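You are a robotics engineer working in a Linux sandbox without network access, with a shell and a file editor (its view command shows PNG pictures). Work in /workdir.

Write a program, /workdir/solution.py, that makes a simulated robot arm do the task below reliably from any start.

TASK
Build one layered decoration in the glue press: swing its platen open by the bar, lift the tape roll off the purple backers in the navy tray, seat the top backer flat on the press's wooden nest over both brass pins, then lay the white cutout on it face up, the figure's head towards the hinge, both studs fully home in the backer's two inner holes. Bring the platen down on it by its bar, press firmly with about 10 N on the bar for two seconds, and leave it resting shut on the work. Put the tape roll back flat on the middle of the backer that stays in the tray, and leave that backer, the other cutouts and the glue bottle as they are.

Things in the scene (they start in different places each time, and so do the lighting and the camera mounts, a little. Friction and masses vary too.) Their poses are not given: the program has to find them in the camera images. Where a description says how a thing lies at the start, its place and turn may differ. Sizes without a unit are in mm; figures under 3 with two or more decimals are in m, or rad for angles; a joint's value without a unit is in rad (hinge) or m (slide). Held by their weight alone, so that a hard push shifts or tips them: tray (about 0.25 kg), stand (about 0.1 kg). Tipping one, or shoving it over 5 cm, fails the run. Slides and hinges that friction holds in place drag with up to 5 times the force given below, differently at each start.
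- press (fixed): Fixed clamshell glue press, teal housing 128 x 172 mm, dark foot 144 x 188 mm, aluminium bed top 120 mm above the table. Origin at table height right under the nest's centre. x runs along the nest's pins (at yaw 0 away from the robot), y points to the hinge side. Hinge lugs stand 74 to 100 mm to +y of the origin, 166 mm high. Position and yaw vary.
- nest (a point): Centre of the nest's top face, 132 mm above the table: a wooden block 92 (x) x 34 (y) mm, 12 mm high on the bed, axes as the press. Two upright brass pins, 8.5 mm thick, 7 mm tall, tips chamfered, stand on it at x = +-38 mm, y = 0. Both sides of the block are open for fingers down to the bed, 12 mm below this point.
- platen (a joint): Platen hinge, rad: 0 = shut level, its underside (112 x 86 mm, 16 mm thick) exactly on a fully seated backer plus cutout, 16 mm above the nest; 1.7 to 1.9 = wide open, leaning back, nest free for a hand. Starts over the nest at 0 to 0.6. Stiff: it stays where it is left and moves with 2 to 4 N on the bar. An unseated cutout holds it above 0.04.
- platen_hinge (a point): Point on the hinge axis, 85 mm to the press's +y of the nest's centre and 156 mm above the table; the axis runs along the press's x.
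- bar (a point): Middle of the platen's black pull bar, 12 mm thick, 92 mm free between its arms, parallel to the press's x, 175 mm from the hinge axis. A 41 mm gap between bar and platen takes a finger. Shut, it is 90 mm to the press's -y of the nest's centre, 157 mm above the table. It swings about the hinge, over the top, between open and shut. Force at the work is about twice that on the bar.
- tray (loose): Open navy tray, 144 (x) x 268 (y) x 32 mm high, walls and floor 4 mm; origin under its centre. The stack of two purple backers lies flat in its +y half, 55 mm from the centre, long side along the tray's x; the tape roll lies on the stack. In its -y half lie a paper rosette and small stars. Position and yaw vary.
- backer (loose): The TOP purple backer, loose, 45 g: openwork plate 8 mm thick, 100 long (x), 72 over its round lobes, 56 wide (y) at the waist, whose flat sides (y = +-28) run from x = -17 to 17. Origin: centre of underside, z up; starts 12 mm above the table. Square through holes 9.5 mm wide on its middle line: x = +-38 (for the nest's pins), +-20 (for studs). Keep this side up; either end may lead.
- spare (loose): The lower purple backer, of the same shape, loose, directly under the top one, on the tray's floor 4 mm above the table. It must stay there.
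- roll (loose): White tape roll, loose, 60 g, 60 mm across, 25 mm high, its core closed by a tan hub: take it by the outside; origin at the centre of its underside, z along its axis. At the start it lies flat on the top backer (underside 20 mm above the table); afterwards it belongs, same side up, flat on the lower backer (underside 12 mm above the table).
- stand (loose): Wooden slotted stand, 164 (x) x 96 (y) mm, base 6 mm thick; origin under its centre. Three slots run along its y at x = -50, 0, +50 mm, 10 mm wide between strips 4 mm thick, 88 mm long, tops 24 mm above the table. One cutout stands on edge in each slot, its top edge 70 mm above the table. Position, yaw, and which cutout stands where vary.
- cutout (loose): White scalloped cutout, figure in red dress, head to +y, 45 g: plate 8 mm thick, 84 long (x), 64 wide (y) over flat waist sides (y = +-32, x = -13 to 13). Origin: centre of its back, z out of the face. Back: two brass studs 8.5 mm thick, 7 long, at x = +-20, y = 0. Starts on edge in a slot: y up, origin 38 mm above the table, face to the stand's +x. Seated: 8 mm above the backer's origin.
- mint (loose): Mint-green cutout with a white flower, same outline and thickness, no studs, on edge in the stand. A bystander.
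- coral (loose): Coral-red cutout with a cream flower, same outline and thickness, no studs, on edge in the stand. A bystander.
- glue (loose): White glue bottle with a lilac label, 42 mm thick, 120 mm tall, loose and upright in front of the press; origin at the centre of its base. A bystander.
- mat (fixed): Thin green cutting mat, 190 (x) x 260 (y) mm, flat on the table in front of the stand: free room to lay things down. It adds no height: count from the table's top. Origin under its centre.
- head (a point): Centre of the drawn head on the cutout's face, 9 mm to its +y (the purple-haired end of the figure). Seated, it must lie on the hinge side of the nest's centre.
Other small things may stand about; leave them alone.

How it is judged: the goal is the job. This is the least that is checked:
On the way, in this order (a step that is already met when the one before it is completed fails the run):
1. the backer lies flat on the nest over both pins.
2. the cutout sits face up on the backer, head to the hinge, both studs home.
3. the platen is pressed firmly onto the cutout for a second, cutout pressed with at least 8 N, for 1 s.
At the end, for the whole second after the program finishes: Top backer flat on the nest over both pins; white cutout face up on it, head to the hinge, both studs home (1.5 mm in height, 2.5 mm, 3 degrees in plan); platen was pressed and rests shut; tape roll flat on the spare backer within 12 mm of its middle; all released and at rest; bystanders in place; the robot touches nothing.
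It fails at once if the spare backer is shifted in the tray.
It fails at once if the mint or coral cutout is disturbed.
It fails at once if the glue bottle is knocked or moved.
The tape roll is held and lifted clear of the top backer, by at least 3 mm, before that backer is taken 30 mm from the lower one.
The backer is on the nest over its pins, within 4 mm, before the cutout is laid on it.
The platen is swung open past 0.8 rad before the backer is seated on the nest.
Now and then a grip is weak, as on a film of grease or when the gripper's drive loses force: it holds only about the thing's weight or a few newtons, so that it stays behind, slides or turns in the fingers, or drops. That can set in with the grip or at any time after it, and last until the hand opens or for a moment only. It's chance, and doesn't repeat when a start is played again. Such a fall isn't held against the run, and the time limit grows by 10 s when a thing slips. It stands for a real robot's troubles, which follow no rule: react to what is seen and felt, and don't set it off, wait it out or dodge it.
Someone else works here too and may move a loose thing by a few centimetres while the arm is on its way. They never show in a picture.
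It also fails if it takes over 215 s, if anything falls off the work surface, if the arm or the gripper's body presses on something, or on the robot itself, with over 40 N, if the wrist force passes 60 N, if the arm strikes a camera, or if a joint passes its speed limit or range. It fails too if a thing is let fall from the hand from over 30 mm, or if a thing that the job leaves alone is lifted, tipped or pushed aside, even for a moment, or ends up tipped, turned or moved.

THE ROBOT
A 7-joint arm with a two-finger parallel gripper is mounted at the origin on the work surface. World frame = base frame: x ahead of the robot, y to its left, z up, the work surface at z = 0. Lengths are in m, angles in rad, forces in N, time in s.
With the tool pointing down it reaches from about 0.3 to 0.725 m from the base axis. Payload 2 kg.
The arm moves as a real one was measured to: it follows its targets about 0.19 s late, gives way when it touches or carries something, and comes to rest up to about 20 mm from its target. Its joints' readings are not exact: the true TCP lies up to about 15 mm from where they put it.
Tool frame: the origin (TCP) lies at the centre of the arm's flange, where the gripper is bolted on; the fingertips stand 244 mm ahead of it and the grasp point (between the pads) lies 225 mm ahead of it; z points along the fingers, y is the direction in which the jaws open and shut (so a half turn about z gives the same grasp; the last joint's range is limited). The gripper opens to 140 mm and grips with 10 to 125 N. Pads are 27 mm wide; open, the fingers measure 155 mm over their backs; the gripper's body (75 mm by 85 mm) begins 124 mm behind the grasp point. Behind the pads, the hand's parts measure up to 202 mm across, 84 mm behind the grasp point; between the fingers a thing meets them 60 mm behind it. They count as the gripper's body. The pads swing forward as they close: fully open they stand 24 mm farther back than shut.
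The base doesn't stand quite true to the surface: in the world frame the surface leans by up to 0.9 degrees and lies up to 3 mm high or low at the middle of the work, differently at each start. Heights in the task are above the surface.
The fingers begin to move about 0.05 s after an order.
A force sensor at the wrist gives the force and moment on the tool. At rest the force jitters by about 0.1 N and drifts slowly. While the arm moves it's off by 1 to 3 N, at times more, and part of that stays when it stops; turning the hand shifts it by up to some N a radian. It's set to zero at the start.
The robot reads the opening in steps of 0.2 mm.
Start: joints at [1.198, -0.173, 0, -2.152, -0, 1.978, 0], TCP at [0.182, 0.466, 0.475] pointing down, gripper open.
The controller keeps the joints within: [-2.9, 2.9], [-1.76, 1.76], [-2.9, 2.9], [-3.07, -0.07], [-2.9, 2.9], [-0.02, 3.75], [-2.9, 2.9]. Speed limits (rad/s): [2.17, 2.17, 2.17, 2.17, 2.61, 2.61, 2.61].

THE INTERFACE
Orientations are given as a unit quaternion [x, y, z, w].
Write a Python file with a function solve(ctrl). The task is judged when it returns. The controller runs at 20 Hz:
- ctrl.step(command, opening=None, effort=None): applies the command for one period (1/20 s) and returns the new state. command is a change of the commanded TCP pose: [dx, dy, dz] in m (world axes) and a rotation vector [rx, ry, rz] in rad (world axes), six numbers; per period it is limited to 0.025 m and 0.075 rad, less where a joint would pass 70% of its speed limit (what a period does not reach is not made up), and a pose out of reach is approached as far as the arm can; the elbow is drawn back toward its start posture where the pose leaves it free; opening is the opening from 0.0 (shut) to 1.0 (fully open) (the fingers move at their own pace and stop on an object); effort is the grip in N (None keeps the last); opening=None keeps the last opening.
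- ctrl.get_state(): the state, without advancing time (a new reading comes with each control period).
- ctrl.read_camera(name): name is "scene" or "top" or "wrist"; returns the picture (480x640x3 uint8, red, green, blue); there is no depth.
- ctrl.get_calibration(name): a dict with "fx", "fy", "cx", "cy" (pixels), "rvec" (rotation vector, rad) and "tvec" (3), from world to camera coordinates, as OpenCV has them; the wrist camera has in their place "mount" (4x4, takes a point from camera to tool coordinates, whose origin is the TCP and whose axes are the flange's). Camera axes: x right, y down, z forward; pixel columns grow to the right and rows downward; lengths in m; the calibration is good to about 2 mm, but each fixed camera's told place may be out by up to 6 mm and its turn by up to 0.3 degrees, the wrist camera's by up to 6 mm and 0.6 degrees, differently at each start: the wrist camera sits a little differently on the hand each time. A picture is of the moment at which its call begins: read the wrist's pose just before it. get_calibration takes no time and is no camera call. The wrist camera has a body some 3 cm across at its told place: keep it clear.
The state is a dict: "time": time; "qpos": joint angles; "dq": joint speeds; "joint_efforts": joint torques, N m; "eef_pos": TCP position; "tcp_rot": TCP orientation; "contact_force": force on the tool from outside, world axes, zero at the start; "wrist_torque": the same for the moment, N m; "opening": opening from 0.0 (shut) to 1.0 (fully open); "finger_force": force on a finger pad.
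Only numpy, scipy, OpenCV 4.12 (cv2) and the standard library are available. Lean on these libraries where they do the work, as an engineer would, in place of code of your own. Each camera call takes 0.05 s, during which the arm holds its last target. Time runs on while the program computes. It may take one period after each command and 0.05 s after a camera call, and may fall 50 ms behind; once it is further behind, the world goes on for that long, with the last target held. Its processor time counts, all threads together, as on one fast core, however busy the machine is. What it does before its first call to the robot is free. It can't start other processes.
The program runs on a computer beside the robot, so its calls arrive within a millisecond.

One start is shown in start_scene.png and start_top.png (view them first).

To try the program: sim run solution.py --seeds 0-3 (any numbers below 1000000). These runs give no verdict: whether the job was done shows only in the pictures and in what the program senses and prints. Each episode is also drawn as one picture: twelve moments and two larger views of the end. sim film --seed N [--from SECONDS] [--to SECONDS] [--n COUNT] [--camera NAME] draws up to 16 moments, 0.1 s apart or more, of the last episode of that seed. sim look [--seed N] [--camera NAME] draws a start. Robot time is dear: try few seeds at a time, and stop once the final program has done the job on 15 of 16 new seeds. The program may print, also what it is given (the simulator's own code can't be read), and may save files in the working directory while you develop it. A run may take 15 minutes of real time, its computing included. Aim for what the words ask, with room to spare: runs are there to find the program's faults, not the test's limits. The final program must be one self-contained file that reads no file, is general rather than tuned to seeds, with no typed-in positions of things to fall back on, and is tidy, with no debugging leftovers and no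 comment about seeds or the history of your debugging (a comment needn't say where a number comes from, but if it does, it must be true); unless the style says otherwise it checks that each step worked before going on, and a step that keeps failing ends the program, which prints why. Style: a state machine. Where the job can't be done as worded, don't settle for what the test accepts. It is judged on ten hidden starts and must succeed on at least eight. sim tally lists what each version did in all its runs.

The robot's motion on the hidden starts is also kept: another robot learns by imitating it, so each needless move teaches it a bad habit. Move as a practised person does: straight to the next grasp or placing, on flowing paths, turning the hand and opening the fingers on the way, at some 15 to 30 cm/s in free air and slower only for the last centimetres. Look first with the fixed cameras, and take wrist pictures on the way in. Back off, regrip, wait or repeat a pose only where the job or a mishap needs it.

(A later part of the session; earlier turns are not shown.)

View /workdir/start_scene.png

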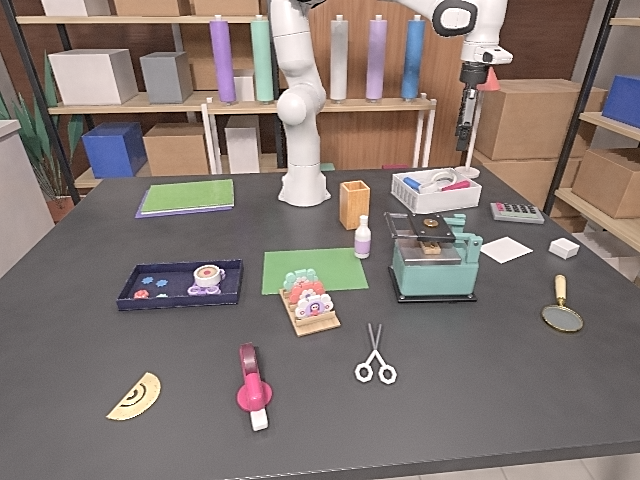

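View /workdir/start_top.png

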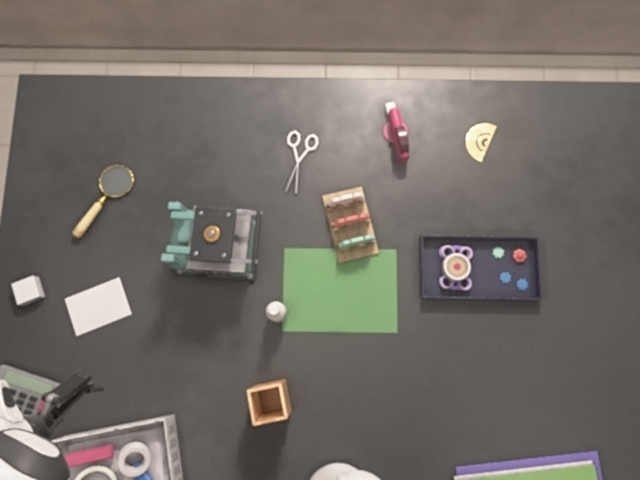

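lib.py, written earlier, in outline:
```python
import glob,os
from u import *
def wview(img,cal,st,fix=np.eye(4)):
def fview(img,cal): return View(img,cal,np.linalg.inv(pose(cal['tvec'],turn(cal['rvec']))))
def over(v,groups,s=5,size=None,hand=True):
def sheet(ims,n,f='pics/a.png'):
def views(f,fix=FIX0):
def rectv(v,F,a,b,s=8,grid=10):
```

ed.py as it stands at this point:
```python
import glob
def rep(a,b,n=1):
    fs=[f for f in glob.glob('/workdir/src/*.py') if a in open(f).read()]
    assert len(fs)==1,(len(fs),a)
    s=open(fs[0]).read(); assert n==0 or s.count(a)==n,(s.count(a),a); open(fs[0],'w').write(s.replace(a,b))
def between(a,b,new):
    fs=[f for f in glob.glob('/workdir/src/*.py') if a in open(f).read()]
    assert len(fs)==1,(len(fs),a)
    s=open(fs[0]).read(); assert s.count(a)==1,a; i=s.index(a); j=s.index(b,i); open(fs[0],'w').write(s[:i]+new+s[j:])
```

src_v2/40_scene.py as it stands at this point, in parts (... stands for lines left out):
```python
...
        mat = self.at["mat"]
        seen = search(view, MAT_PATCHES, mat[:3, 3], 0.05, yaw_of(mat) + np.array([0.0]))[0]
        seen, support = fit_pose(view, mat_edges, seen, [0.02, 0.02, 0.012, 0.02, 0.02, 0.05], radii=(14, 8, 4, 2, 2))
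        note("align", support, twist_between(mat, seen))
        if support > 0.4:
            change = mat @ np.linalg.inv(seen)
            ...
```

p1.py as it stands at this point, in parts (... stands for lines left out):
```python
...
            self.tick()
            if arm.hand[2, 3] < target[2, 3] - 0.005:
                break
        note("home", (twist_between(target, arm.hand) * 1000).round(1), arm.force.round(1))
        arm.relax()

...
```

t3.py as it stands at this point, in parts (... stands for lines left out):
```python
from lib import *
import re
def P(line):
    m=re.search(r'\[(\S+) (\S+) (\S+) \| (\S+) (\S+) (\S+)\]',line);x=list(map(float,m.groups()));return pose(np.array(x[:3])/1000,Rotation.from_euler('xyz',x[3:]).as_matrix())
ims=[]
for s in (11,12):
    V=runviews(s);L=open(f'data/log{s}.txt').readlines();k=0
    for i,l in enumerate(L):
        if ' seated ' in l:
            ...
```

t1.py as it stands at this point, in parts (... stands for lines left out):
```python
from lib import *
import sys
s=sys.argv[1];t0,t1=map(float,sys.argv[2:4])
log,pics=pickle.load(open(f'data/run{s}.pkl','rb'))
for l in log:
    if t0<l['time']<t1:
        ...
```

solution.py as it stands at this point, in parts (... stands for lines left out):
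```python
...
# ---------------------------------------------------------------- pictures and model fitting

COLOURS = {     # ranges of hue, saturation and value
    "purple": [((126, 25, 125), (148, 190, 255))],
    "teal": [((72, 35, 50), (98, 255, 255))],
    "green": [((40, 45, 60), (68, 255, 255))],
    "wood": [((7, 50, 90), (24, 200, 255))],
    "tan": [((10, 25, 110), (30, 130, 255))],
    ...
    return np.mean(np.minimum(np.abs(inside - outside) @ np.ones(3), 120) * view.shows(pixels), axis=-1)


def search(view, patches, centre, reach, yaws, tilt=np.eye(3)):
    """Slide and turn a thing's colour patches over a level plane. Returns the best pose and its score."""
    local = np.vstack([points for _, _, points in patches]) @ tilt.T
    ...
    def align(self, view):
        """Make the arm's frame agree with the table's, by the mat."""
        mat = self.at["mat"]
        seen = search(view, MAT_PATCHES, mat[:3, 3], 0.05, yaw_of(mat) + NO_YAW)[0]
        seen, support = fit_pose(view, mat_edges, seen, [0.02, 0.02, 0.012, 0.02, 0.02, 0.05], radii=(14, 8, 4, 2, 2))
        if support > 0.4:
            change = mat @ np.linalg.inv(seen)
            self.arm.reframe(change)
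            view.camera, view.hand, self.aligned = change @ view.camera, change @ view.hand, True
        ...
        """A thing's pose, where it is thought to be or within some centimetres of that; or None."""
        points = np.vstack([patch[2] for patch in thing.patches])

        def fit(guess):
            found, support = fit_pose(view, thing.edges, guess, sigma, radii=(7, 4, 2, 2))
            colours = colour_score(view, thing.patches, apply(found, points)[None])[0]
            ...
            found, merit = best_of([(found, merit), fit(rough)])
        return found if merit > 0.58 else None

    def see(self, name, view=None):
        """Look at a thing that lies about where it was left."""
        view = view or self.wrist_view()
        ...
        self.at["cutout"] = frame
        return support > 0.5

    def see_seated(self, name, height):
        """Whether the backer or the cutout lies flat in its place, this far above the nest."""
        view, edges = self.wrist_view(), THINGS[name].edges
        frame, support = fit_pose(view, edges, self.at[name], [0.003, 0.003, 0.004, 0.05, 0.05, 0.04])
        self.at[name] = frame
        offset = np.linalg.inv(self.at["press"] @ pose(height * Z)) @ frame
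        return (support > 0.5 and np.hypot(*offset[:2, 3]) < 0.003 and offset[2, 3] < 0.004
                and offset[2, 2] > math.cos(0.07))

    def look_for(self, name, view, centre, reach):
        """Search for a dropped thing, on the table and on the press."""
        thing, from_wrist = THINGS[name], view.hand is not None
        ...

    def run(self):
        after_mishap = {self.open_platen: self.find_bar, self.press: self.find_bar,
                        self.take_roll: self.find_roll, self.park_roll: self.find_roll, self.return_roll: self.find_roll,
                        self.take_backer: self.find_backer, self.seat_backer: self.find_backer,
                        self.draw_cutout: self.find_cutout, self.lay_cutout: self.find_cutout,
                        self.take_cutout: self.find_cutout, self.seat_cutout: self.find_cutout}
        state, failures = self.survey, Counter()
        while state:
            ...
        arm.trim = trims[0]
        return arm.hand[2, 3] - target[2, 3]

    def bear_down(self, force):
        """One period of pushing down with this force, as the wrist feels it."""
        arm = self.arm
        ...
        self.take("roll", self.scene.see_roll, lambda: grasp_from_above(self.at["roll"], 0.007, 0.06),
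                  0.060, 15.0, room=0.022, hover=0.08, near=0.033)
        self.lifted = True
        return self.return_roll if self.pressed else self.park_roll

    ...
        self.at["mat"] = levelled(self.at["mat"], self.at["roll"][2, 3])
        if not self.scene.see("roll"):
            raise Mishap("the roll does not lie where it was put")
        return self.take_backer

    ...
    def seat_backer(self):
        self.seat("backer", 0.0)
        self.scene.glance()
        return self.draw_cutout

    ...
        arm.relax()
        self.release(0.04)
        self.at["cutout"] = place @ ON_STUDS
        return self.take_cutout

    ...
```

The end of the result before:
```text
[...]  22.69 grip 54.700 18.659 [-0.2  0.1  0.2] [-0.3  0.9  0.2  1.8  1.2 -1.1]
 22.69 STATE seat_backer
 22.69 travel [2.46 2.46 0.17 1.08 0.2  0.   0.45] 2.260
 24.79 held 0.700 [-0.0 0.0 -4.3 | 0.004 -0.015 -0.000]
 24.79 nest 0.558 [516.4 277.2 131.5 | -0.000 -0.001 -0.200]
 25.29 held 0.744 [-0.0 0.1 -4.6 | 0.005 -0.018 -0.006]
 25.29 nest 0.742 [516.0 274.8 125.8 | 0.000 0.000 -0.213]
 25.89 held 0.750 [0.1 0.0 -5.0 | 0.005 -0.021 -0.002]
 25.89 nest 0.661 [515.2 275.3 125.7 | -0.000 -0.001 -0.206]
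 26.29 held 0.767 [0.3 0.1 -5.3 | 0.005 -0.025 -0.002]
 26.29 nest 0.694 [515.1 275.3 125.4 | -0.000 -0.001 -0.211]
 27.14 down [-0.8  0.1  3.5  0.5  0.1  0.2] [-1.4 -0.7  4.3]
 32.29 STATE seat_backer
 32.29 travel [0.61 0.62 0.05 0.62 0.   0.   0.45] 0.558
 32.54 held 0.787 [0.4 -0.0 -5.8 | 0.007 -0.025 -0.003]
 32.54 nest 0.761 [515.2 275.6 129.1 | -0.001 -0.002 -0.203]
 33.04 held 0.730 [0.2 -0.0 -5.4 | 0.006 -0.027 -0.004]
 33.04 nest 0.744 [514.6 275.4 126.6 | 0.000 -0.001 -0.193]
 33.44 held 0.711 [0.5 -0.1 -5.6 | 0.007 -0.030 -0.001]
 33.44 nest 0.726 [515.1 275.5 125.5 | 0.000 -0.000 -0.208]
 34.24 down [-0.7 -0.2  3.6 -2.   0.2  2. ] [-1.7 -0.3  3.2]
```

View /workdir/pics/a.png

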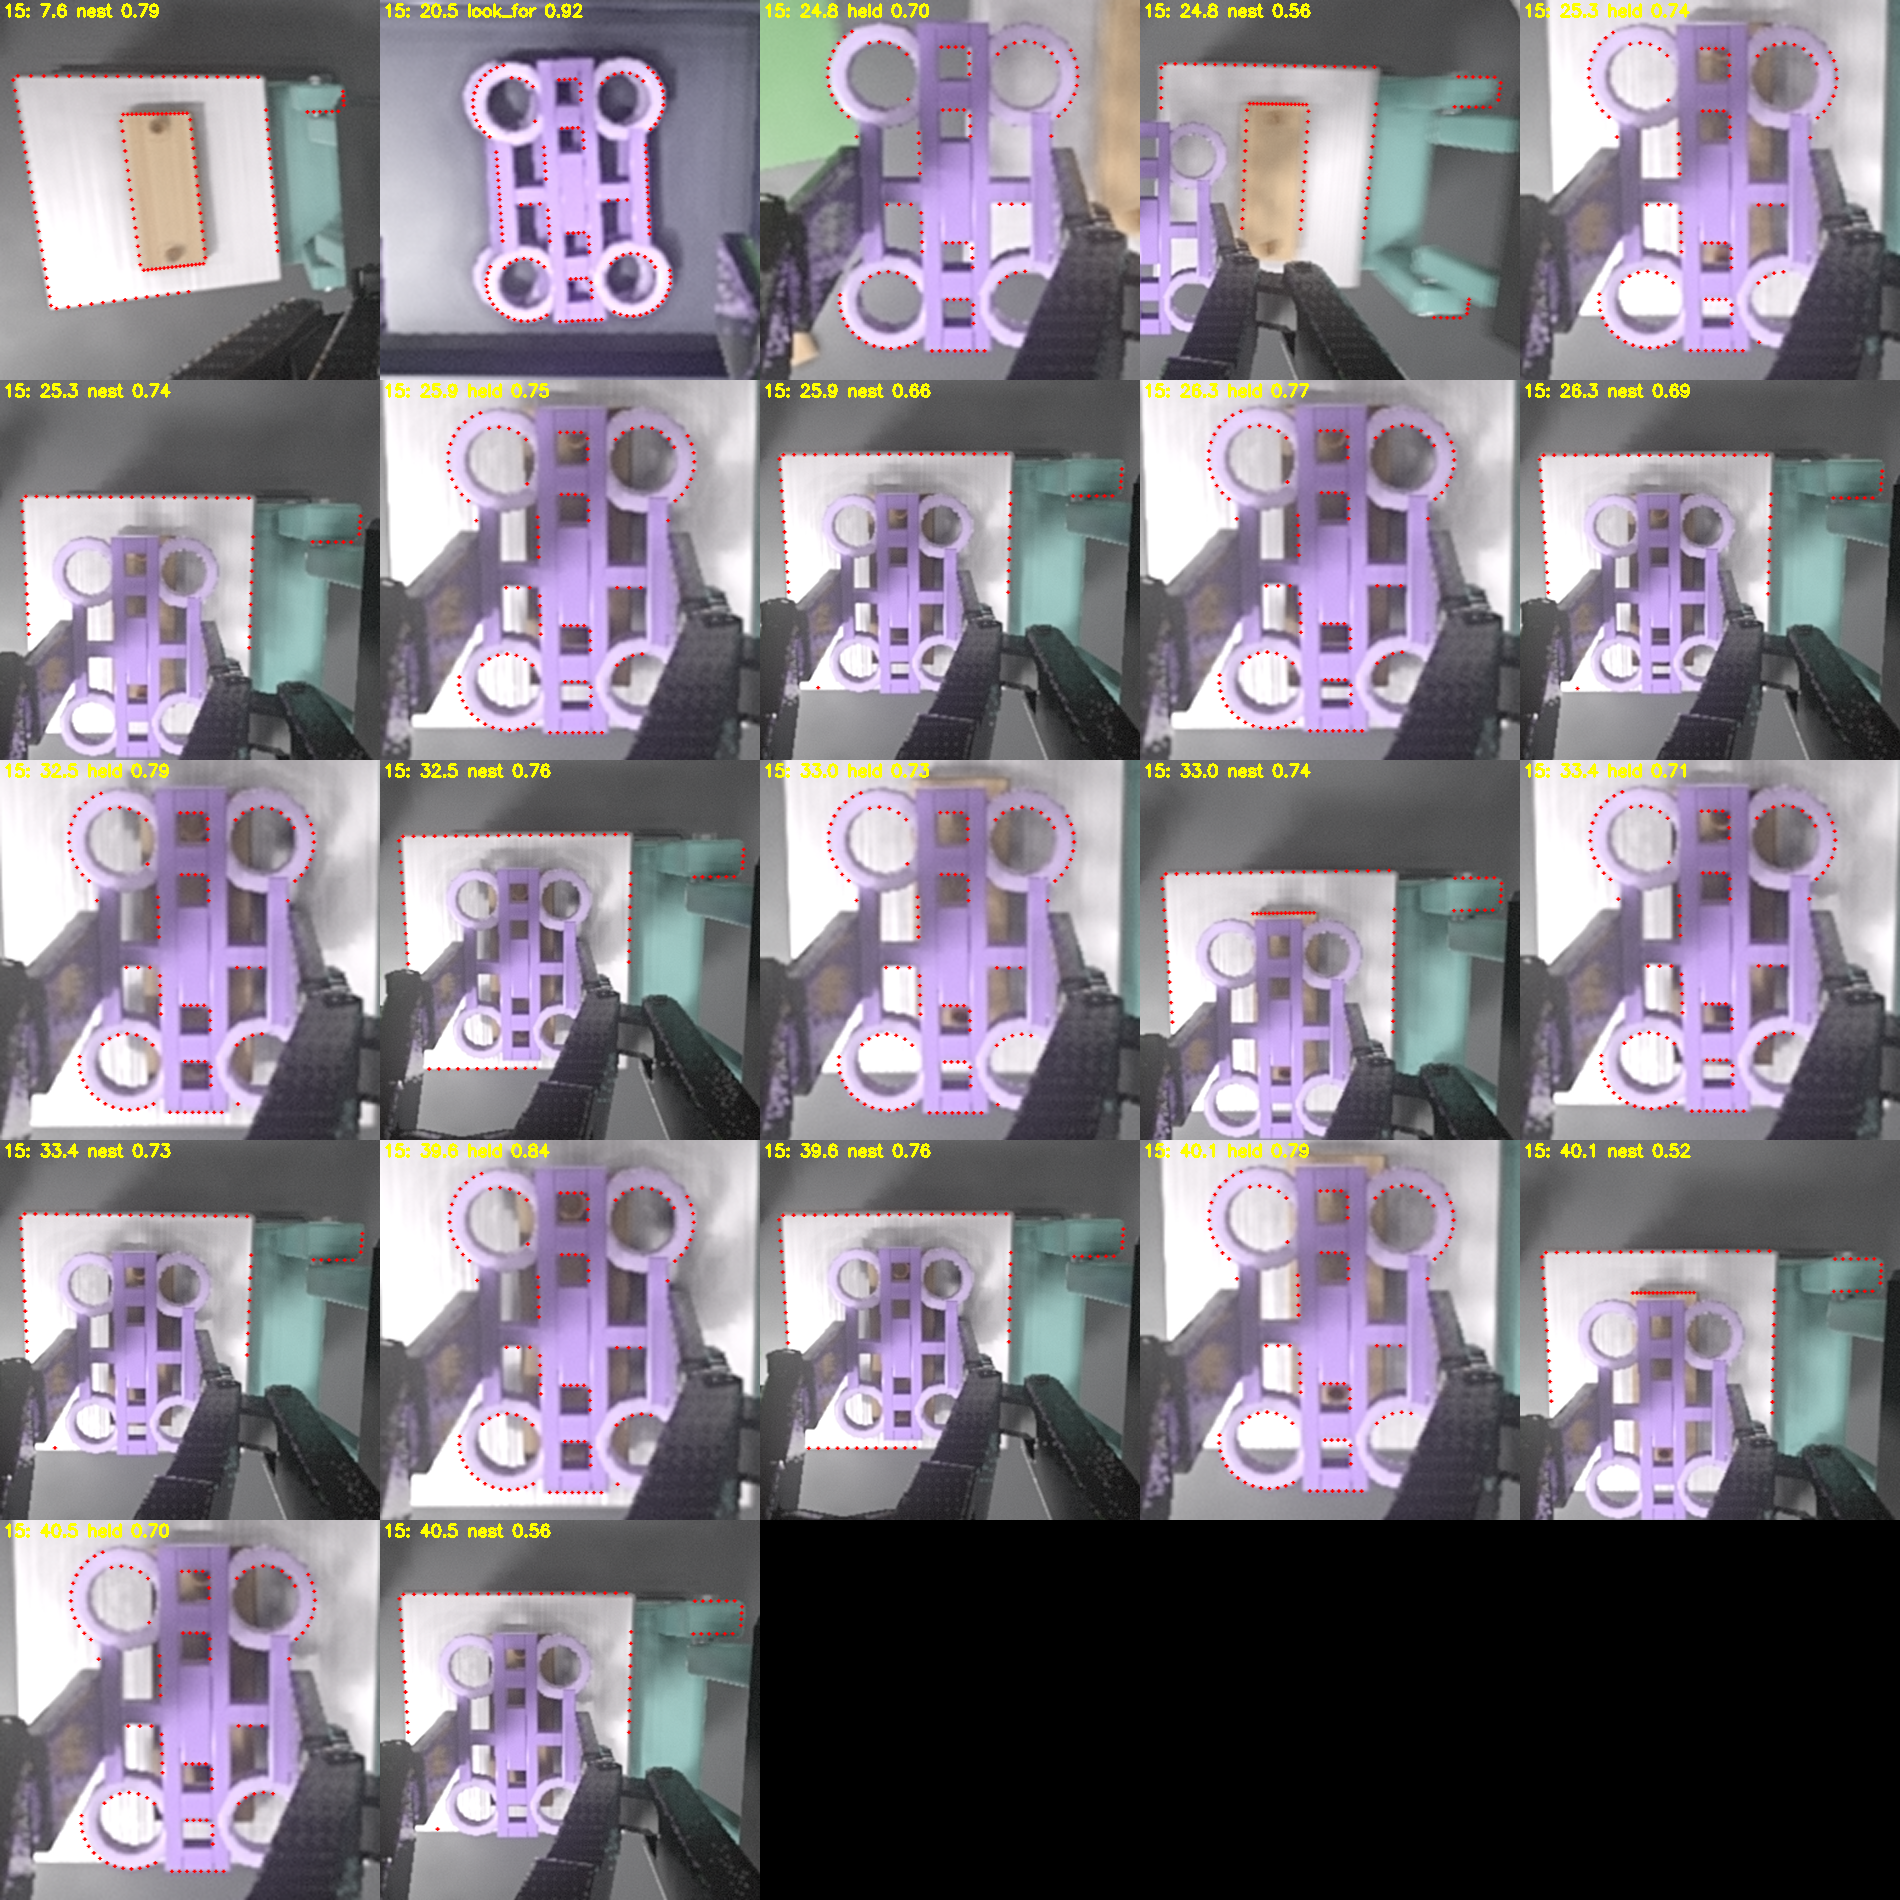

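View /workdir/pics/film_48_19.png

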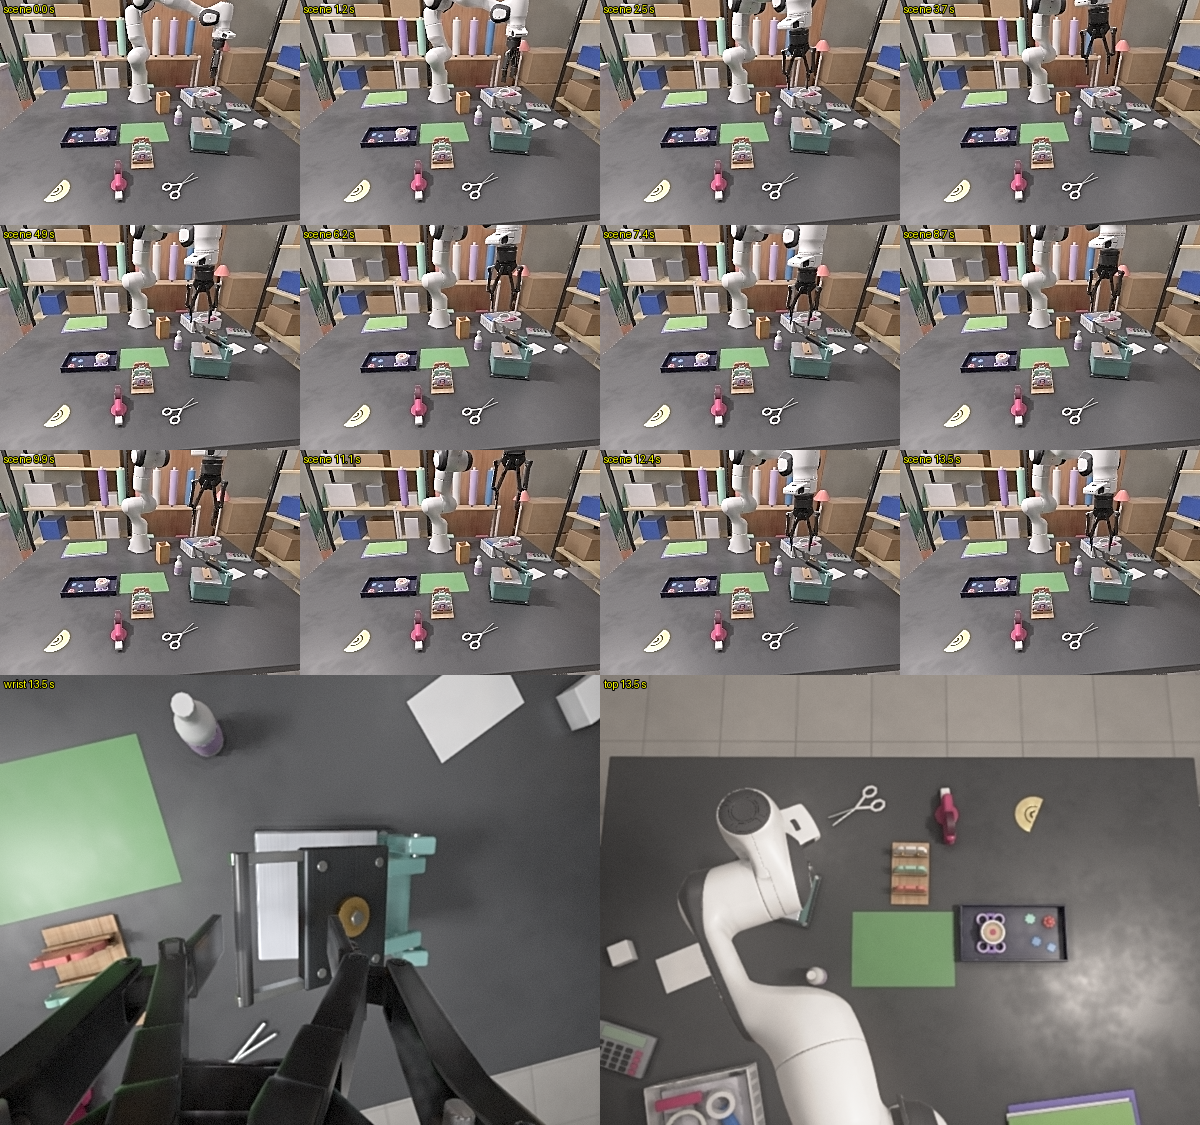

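```bash
cd /workdir && python3 t1.py 15 27 32.2 | awk 'NR%3==0' | cut -c1-120; cat > t3.py <<'E'
from lib import *
ims=[]
for s,ts,c in((14,(16.11,16.41,54.87),'purple'),(15,(16.9,20.44,12.0),'purple'),(19,(2.04,2.34,3.64),'green')):
    V=runviews(s)
    for t in ts:
        v=V[min(V,key=lambda x:abs(x-t))];m=v.votes(c);im=v.image[:,:,::-1].copy()
        cs,_=cv2.findContours((m>0).astype('u1'),cv2.RETR_LIST,cv2.CHAIN_APPROX_NONE);cv2.drawContours(im,cs,-1,(0,0,255),1);ims.append(im)
sheet(ims,3)
E
python3 t3.py
```

View /workdir/pics/a.png

```text
27.14 [514.2 275.4 134.3] [ 0.8 -0.1 -1.5 -0.5 -0.1 -0.2] [-1.4 -0.8  4.9] 18.9 54.7 [0. 0. 0.]
27.29 [514.2 275.5 134.2] [ 0.1 -0.1  0.   0.2  0.1  0.4] [-1.5 -1.2  5.2] 19.0 54.7 [-0. -0. -2.]
27.44 [514.3 275.5 134.1] [ 0.6 -0.2 -0.  -0.6 -0.2  0.2] [-1.9 -1.   5.6] 19.0 54.7 [-0. -0. -2.]
27.59 [514.4 275.7 134.2] [ 0.6 -0.4 -0.  -0.8  0.1  0.5] [-2.7 -1.   5. ] 18.9 54.7 [-0. -0. -2.]
27.74 [514.4 275.7 134.2] [ 0.6 -0.4  0.  -0.9  0.   0.4] [-3.3 -1.2  5.5] 19.0 54.7 [-0. -0. -2.]
27.89 [514.4 275.7 134.3] [ 0.7 -0.4 -0.  -0.6 -0.2  0.2] [-2.8 -0.7  4.8] 18.9 54.7 [-0. -0. -2.]
28.04 [514.4 275.7 134.4] [ 0.7 -0.3 -0.  -0.3 -0.4  0.1] [-2.2 -0.6  4.3] 18.9 54.7 [-0. -0. -2.]
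28.19 [514.4 275.7 134.4] [ 0.5 -0.2  0.  -0.3 -0.6  0.1] [-2.4 -0.4  4.6] 18.9 54.7 [-0. -0. -2.]
28.34 [514.4 275.7 134.3] [ 0.3 -0.3  0.  -0.3 -0.6 -0.1] [-2.7 -0.5  5.2] 19.0 54.7 [-0. -0. -2.]
28.49 [514.4 275.7 134.3] [ 0.3 -0.7  0.  -0.6 -0.9 -0.3] [-2.9 -0.4  5.7] 19.0 54.7 [-0. -0. -2.]
28.64 [514.4 275.7 134.3] [ 0.5 -0.9 -0.  -0.9 -1.  -0.3] [-3.7 -0.4  5.7] 19.0 54.7 [-0. -0. -2.]
28.79 [514.5 275.7 134.3] [ 1.  -0.8 -0.  -1.  -1.2 -0.3] [-3.6 -0.3  5.1] 18.9 54.7 [-0. -0. -2.]
28.94 [514.4 275.7 134.4] [ 1.3 -0.3 -0.  -0.4 -1.1 -0.5] [-3.2 -0.2  4.1] 18.9 54.7 [-0. -0. -2.]
29.09 [514.5 275.7 134.5] [ 1.1  0.3 -0.   0.  -0.9 -0.4] [-3.4 -0.4  4.2] 18.9 54.7 [-0. -0. -2.]
29.24 [514.4 275.7 134.4] [ 0.4  0.5  0.   0.4 -0.8 -0.4] [-3.6 -0.6  4.9] 18.9 54.7 [-0. -0. -2.]
29.39 [514.4 275.7 134.4] [-0.3  0.1 -0.   0.6 -0.6 -0.2] [-3.3 -0.4  4.4] 18.9 54.7 [-0. -0. -2.]
29.54 [514.4 275.6 134.6] [-0.5 -0.6 -0.  -0.  -0.8 -0.5] [-2.5  0.6  3.5] 18.8 54.7 [-0. -0. -2.]
29.69 [514.4 275.6 134.6] [ 0.  -1.3 -0.  -1.1 -1.4 -0.5] [-2.6  0.8  3.8] 18.8 54.7 [-0. -0. -2.]
29.84 [514.4 275.5 134.6] [ 1.  -1.5  0.  -1.4 -1.6 -0.6] [-2.9  1.   4.2] 18.9 54.7 [-0. -0. -2.]
29.99 [514.5 275.6 134.6] [ 1.8 -0.8 -0.  -1.3 -1.3 -0.5] [-3.5  0.5  3.7] 18.8 54.7 [-0. -0. -2.]
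30.14 [514.5 275.6 134.6] [ 1.8  0.3 -0.  -0.6 -1.  -0.8] [-3.8  0.4  4. ] 18.9 54.7 [-0. -0. -2.]
30.29 [514.5 275.6 134.6] [ 0.9  1.2  0.   0.2 -0.6 -1.1] [-3.8  0.1  4.5] 18.9 54.7 [-0. -0. -2.]
30.44 [514.5 275.7 134.6] [-0.4  1.   0.   0.8 -0.3 -1.1] [-3.8  0.1  4.4] 18.9 54.7 [-0. -0. -2.]
30.59 [514.4 275.6 134.6] [-1.2  0.   0.   1.1 -0.2 -1. ] [-2.7  0.9  3.6] 18.8 54.7 [-0. -0. -2.]
30.74 [514.4 275.6 134.6] [-0.9 -1.4 -0.   0.1 -0.6  0.1] [-3.   1.2  3.7] 18.8 54.7 [-0. -0. -2.]
30.89 [514.5 275.5 134.6] [ 0.4 -2.2  0.  -1.2 -1.4  0.1] [-3.3  1.5  3.8] 18.8 54.7 [-0. -0. -2.]
31.04 [514.5 275.5 134.7] [ 1.9 -1.7 -0.  -1.9 -1.5  0.2] [-4.2  1.6  3.7] 18.8 54.7 [-0. -0. -2.]
31.19 [514.5 275.6 134.7] [ 2.6 -0.2 -0.  -1.5 -1.3 -0. ] [-4.   1.4  3.3] 18.8 54.7 [-0. -0. -2.]
31.34 [514.5 275.6 134.8] [ 2.   1.4 -0.  -0.2 -1.7 -0.4] [-3.4  0.8  3.4] 18.8 54.7 [-0.  -0.  -2.2]
31.49 [514.5 275.6 134.8] [ 0.2  2.   0.   0.6 -1.4 -0.3] [-3.4  0.4  3.8] 18.8 54.7 [-0.  -0.  -2.3]
31.64 [514.4 275.7 134.7] [-1.3  1.2  0.   0.9 -1.3  0.1] [-3.   0.5  3.8] 18.8 54.7 [-0.  -0.  -2.1]
31.79 [514.4 275.6 134.7] [-1.9  0.1 -0.   0.8 -1.   0.1] [-2.7  0.6  3.6] 18.8 54.7 [-0. -0. -2.]
31.94 [514.4 275.7 134.7] [-1.9 -0.3 -0.   0.2  0.3 -0. ] [-2.3  0.6  3.5] 18.8 54.7 [-0. -0. -2.]
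32.09 [514.4 275.7 134.7] [-0.  -0.  -0.1 -0.   0.   0.1] [-2.5  0.7  2.5] 18.7 54.7 [0. 0. 0.]
```

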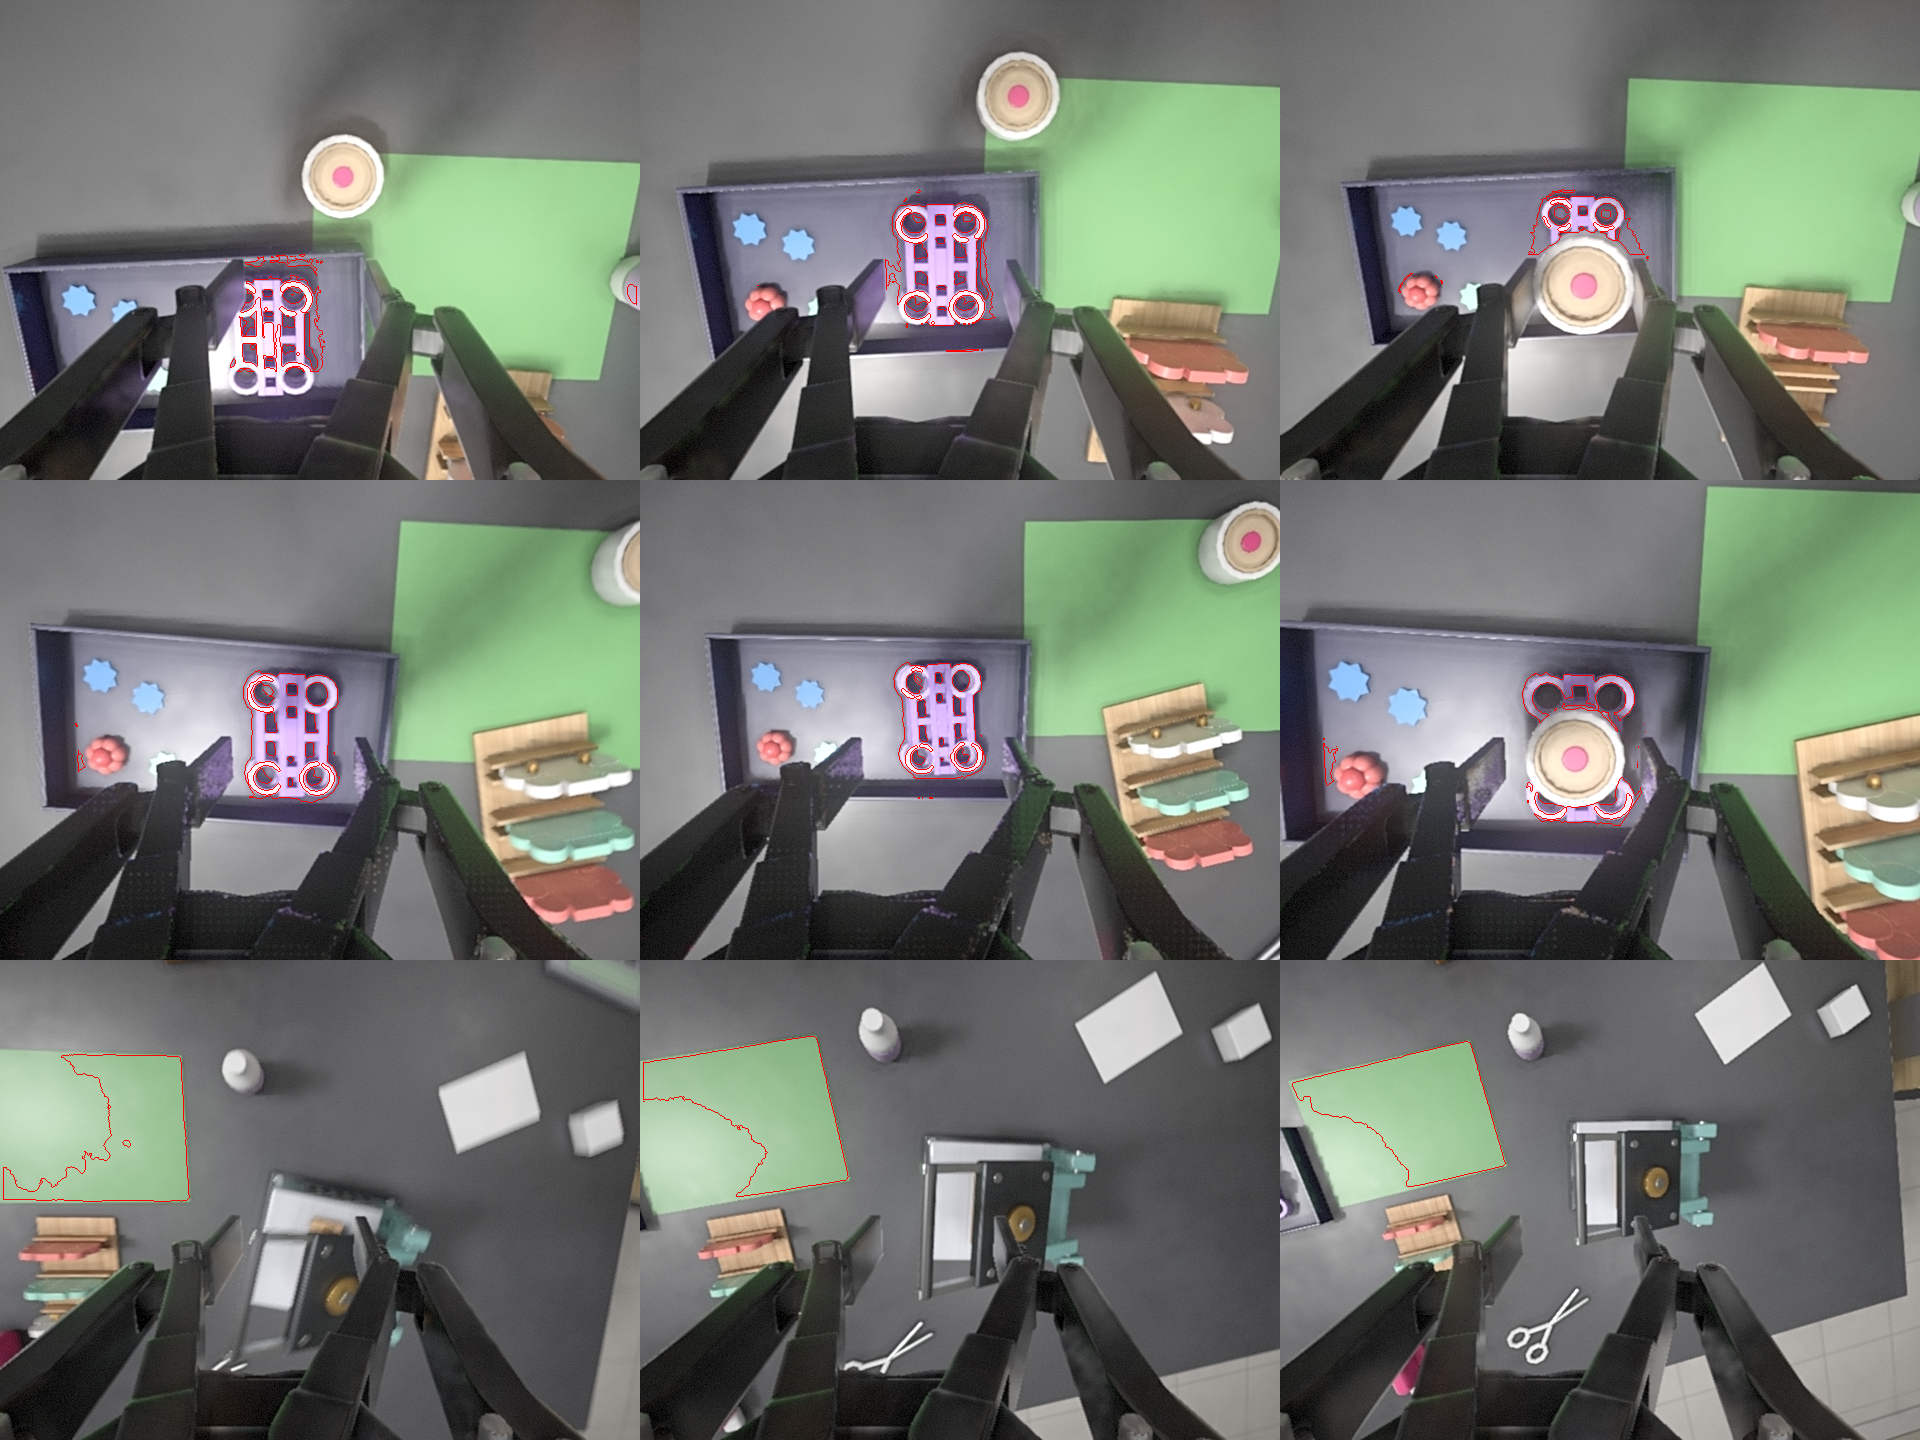

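```bash
cd /workdir && cat > p6.py <<'E'
from ed import *
rep('"green": [((40, 45, 60)','"green": [((40, 22, 60)')
rep('"purple": [((126, 25, 125), (148, 190, 255))],','"purple": [((126, 25, 125), (148, 190, 255)), ((126, 6, 225), (160, 25, 255))],')
rep('''def search(view''','''def edge_search(view, edges, frame, reach, step, yaws):
    """Slide and turn a thing's edges over a level plane. Returns the pose at which they show best."""
    steps = np.arange(-reach, reach + step / 2, step)
    shifts, trials = box_corners(steps, steps, (0,))[:, None].astype(np.float32), []
    for yaw in yaws:
        turned = pose(frame[:3, 3], turn(yaw * Z) @ frame[:3, :3])
        points, outward = (np.vstack([group[k][group.seen] for group in edges(turned, view)]).astype(np.float32)
                           for k in (0, 2))
        some = slice(None, None, len(points) // 50 + 1)
        scores = edge_score(view, points[some] + shifts, outward[some], 0.6 * step)
        trials.append((pose(shifts[np.argmax(scores), 0]) @ turned, scores.max()))
    return best_of(trials)[0]


def search(view''')
between('        seen = search(view, MAT_PATCHES','        note("align"','''        guesses = (search(view, MAT_PATCHES, mat[:3, 3], 0.04, yaw_of(mat) + NO_YAW)[0],
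                   edge_search(view, mat_edges, mat, 0.036, 0.006, NO_YAW))
        seen, support = best_of(fit_pose(view, mat_edges, guess, [0.02, 0.02, 0.012, 0.02, 0.02, 0.05],
                                         radii=(14, 8, 4, 2, 2)) for guess in guesses)
''')
rep('''        if support > 0.4:
            change''','''        if support > 0.6:
            change''')
between('        def fit(guess):','    def see(self','''        def guesses():
            yield frame
            yaw = yaw_of(frame)
            yield search(view, thing.patches, frame[:3, 3], 0.06, yaw + thing.yaws, turn(-yaw * Z) @ frame[:3, :3])[0]
            yield edge_search(view, thing.edges, frame, 0.051, 0.003, thing.yaws[np.abs(thing.yaws) < 0.25])

        tried = []
        for guess in guesses():
            found, support = fit_pose(view, thing.edges, guess, sigma, radii=(7, 4, 2, 2))
            colours = colour_score(view, thing.patches, apply(found, points)[None])[0]
            note("fit", support, colours)
            tried.append((found, support + 0.5 * min(colours, 0)))
            if tried[-1][1] > 0.72:
                break
        found, merit = best_of(tried)
        note("spot", merit, found, view=view, edges=thing.edges(found, view))
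        return found if merit > 0.58 else None

''')
between('    def bear_down','        note("home"','''    def bear_down(self, force, sideways=(0, 0)):
        """One period of pushing down with this force, as the wrist feels it."""
        arm = self.arm
        sinking = -arm.velocity[2]
        push = -arm.push[2] + min(0.2 * (force - arm.force[2]), 0.8) - 40 * max(sinking - 0.015, 0)
        arm.push, arm.floating = np.r_[sideways, -np.clip(push, 2.0, force + 10.0)], True
        self.tick()

    def feel_home(self, target):
        """Push the held plate home. If it stands on the pins, first work it round until it drops over them."""
        arm, start = self.arm, self.arm.time

        def height():
            return arm.hand[2, 3] - target[2, 3]

        touched = height()
        if touched > 0.0035:
            arm.stroke(pose(touched * Z) @ target, 0.3)
            while height() > touched - 0.003 and arm.time < start + 3.0:
                elapsed = arm.time - start
                self.bear_down(3.0, min(5 * elapsed, 3 + 1.7 * elapsed) * turn(6 * elapsed * Z)[:2, 0])
            note("entered", (twist_between(target, arm.hand) * 1000).round(1))
            if height() > max(touched - 0.003, 0.005):
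                raise Mishap("pins and holes do not meet")
            arm.restart(arm.hand)
        arm.yielding, end = True, arm.time + 1.0
        while arm.force[2] < 6.5 and arm.time < end and height() > -0.005:
            self.bear_down(9.0)
''')
between('    def see_seated','    def look_for','''    def see_seated(self, name, height):
        """Whether the backer or the cutout lies flat in its place, this far above the nest."""
        place, left = self.at["press"] @ pose(height * Z), self.at[name]
        frame, support = fit_pose(self.wrist_view(), THINGS[name].edges, left, [0.003, 0.003, 0.004, 0.05, 0.05, 0.04])
        self.at[name], offset = frame, np.linalg.inv(place) @ frame
        note("seated", support, offset, frame[2, 3] - left[2, 3])
        return (support > 0.5 and np.hypot(*offset[:2, 3]) < 0.003 and offset[2, 2] > math.cos(0.07)
                and frame[2, 3] < max(place[2, 3], left[2, 3]) + 0.0035)

''')
E
python3 p6.py; cat > t7.py <<'E'
from lib import *
import re,time,sys,multiprocessing as mp
def P(line):
    m=re.search(r'\[(\S+) (\S+) (\S+) \| (\S+) (\S+) (\S+)\]',line);x=list(map(float,m.groups()));return pose(np.array(x[:3])/1000,Rotation.from_euler('xyz',x[3:]).as_matrix())
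def one(s):
    CLOCK[0]=type('a',(),{'get_state':lambda s:{'time':0}})()
    log,pics=pickle.load(open(f'data/run{s}.pkl','rb'));top=[p for p in pics if p['cam']=='top'][0]
    class C:
        def get_calibration(s,n): return top['cal']
    sc=Scene(C(),None);sc.wrist_view=lambda:0;sc.picture=lambda n:top['img'];n0=len(LINES);sc.survey();out=[' '.join(l.split()[2] for l in LINES[n0:] if 'slot' not in l)]
    V=runviews(s);M=log[-1]['mounting'];v=V[sorted(V)[1]];v.camera=np.linalg.inv(M)@v.camera
    sc.arm=type('a',(),{'reframe':lambda s,c:0})();t0=time.time();sc.align(v);out.append(LINES[-1][7:]+' %.3f'%(time.time()-t0))
    rng=np.random.default_rng(s);state=None;R={};last=None
    for l in open(f'data/log{s}.txt'):
        w=l.split()
        if w[1]=='STATE': state=w[2]
        if w[1]=='held': held=P(l)
        if w[1]=='spot' and float(w[2])>.6:
            t=float(w[0]);v=V[min(V,key=lambda x:abs(x-t+.06))];f=P(l);second=last is v;last=v
            k={'take_roll':'under' if second else 'roll','take_backer':'backer','draw_cutout':'stand','take_cutout':'cutout','return_roll':'spare' if v.gap<.065 else None}.get(state)
            if k=='roll': roll=f
            if k is None: continue
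            if k=='under': v.hide([apply(roll,THINGS['roll'].body)])
            if k=='spare': v.hide([apply(v.hand@pose(rotation=DOWN)@held,THINGS['roll'].body)])
            th=sc.stand if k=='stand' else THINGS.get(k,THINGS['backer']);a=rng.uniform(0,7)
            g=pose(rng.uniform(.015,.045)*np.array([np.cos(a),np.sin(a),0]))@f@flat_pose(0,0,0,rng.uniform(-.2,.2));n0=len(LINES);t0=time.time()
            r=sc.spot(v,th,g);n=len(LINES)-n0-1
            R.setdefault(k,'');R[k]+='-' if r is None else str(n) if np.linalg.norm((r-f)[:2,3])<.004 else 'X'
    return f'{s} {out} {R}'
if __name__=='__main__':
    for o in mp.Pool(4).imap(one,range(6,22)): print(o)
E
python3 t7.py
```

```text
6 ['0.912 0.577 0.935 0.651 0.867 bottle', 'align 0.750 [ 0.01  -0.001  0.013 -0.001 -0.009 -0.025] 0.025'] {'roll': '222222', 'under': '222', 'backer': '222', 'stand': '222', 'spare': '22'}
7 ['0.806 0.745 0.956 0.680 0.794 bottle', 'align 0.789 [ 0.01  -0.003  0.009  0.005 -0.011 -0.023] 0.025'] {'roll': '222222', 'under': '222', 'backer': '222', 'stand': '223', 'cutout': '222', 'spare': '22'}
8 ['0.900 0.617 0.956 0.742 0.964 bottle', 'align 0.797 [ 0.007 -0.001  0.008  0.002 -0.015 -0.026] 0.027'] {'roll': '222222', 'under': '222', 'backer': '222222', 'stand': '222', 'spare': '22'}
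9 ['0.737 0.889 0.847 0.662 0.921 bottle', 'align 0.950 [ 0.001 -0.008  0.01  -0.013 -0.007 -0.02 ] 0.026'] {'roll': '222222', 'under': '222', 'backer': '222', 'stand': '222', 'cutout': '222', 'spare': '22'}
10 ['0.775 0.675 0.957 0.738 0.893 bottle', 'align 0.962 [ 0.009 -0.007  0.011 -0.008 -0.012 -0.017] 0.026'] {'roll': '222222', 'under': '222', 'backer': '222', 'stand': '322', 'spare': '22'}
11 ['0.665 0.740 0.970 0.751 0.765 bottle', 'align 0.882 [ 0.015 -0.002  0.006 -0.003 -0.005 -0.034] 0.027'] {'roll': '-22322', 'under': '22', 'backer': '222322', 'stand': '2222', 'spare': '222'}
12 ['0.718 0.691 0.961 0.731 0.840 bottle', 'align 0.844 [ 0.007 -0.009  0.01  -0.004 -0.004 -0.028] 0.026'] {'roll': '222222', 'under': '222', 'backer': '222', 'stand': '223', 'spare': '22'}
13 ['0.818 0.610 0.915 0.750 0.594 bottle', 'align 0.768 [ 0.002 -0.007  0.01  -0.    -0.002 -0.024] 0.026'] {'roll': '222222', 'under': '222', 'backer': '222', 'stand': '223', 'spare': '32'}
14 ['0.915 0.758 0.957 0.685 0.838 bottle', 'align 0.658 [ 0.009 -0.011  0.009 -0.006 -0.005 -0.032] 0.026'] {'roll': '222222', 'under': '222', 'backer': '222', 'stand': '23', 'cutout': '222', 'spare': '32'}
15 ['0.862 0.712 0.946 0.424 0.725 bottle', 'align 0.759 [ 0.01  -0.011  0.009  0.006 -0.001 -0.043] 0.026'] {'roll': '222', 'under': '222', 'backer': '222222'}
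16 ['0.904 0.578 0.972 0.764 0.819 bottle', 'align 0.837 [ 0.012 -0.     0.011 -0.007 -0.018 -0.023] 0.025'] {'roll': '222222', 'under': '222', 'backer': '222', 'stand': '233', 'cutout': '222', 'spare': '2'}
17 ['0.895 0.790 0.952 0.771 0.869 bottle', 'align 0.747 [ 0.015 -0.011  0.009  0.005 -0.009 -0.034] 0.024'] {'roll': '222222', 'under': '222', 'backer': '222222', 'stand': '323', 'cutout': '222', 'spare': '22'}
18 ['0.912 0.723 0.957 0.765 0.944 bottle', 'align 0.856 [ 0.007 -0.008  0.011 -0.005 -0.019 -0.026] 0.027'] {'roll': '222222', 'under': '222', 'backer': '-22', 'stand': '2333', 'cutout': '222', 'spare': '22'}
19 ['0.721 0.672 0.942 0.698 0.780 bottle', 'align 0.946 [ 0.    -0.012  0.008  0.004 -0.008 -0.04 ] 0.026'] {}
20 ['0.874 0.776 0.975 0.752 0.943 bottle', 'align 0.697 [ 0.009  0.001  0.008 -0.002 -0.016 -0.027] 0.026'] {'roll': '222222', 'under': '22', 'backer': '322', 'stand': '323', 'cutout': '222', 'spare': '22'}
21 ['0.932 0.677 0.880 0.680 0.848 bottle', 'align 0.857 [ 0.004 -0.008  0.012 -0.001 -0.004 -0.017] 0.024'] {'roll': '222222', 'under': '222', 'backer': '222', 'stand': '222', 'cutout': '222', 'spare': '22'}
```

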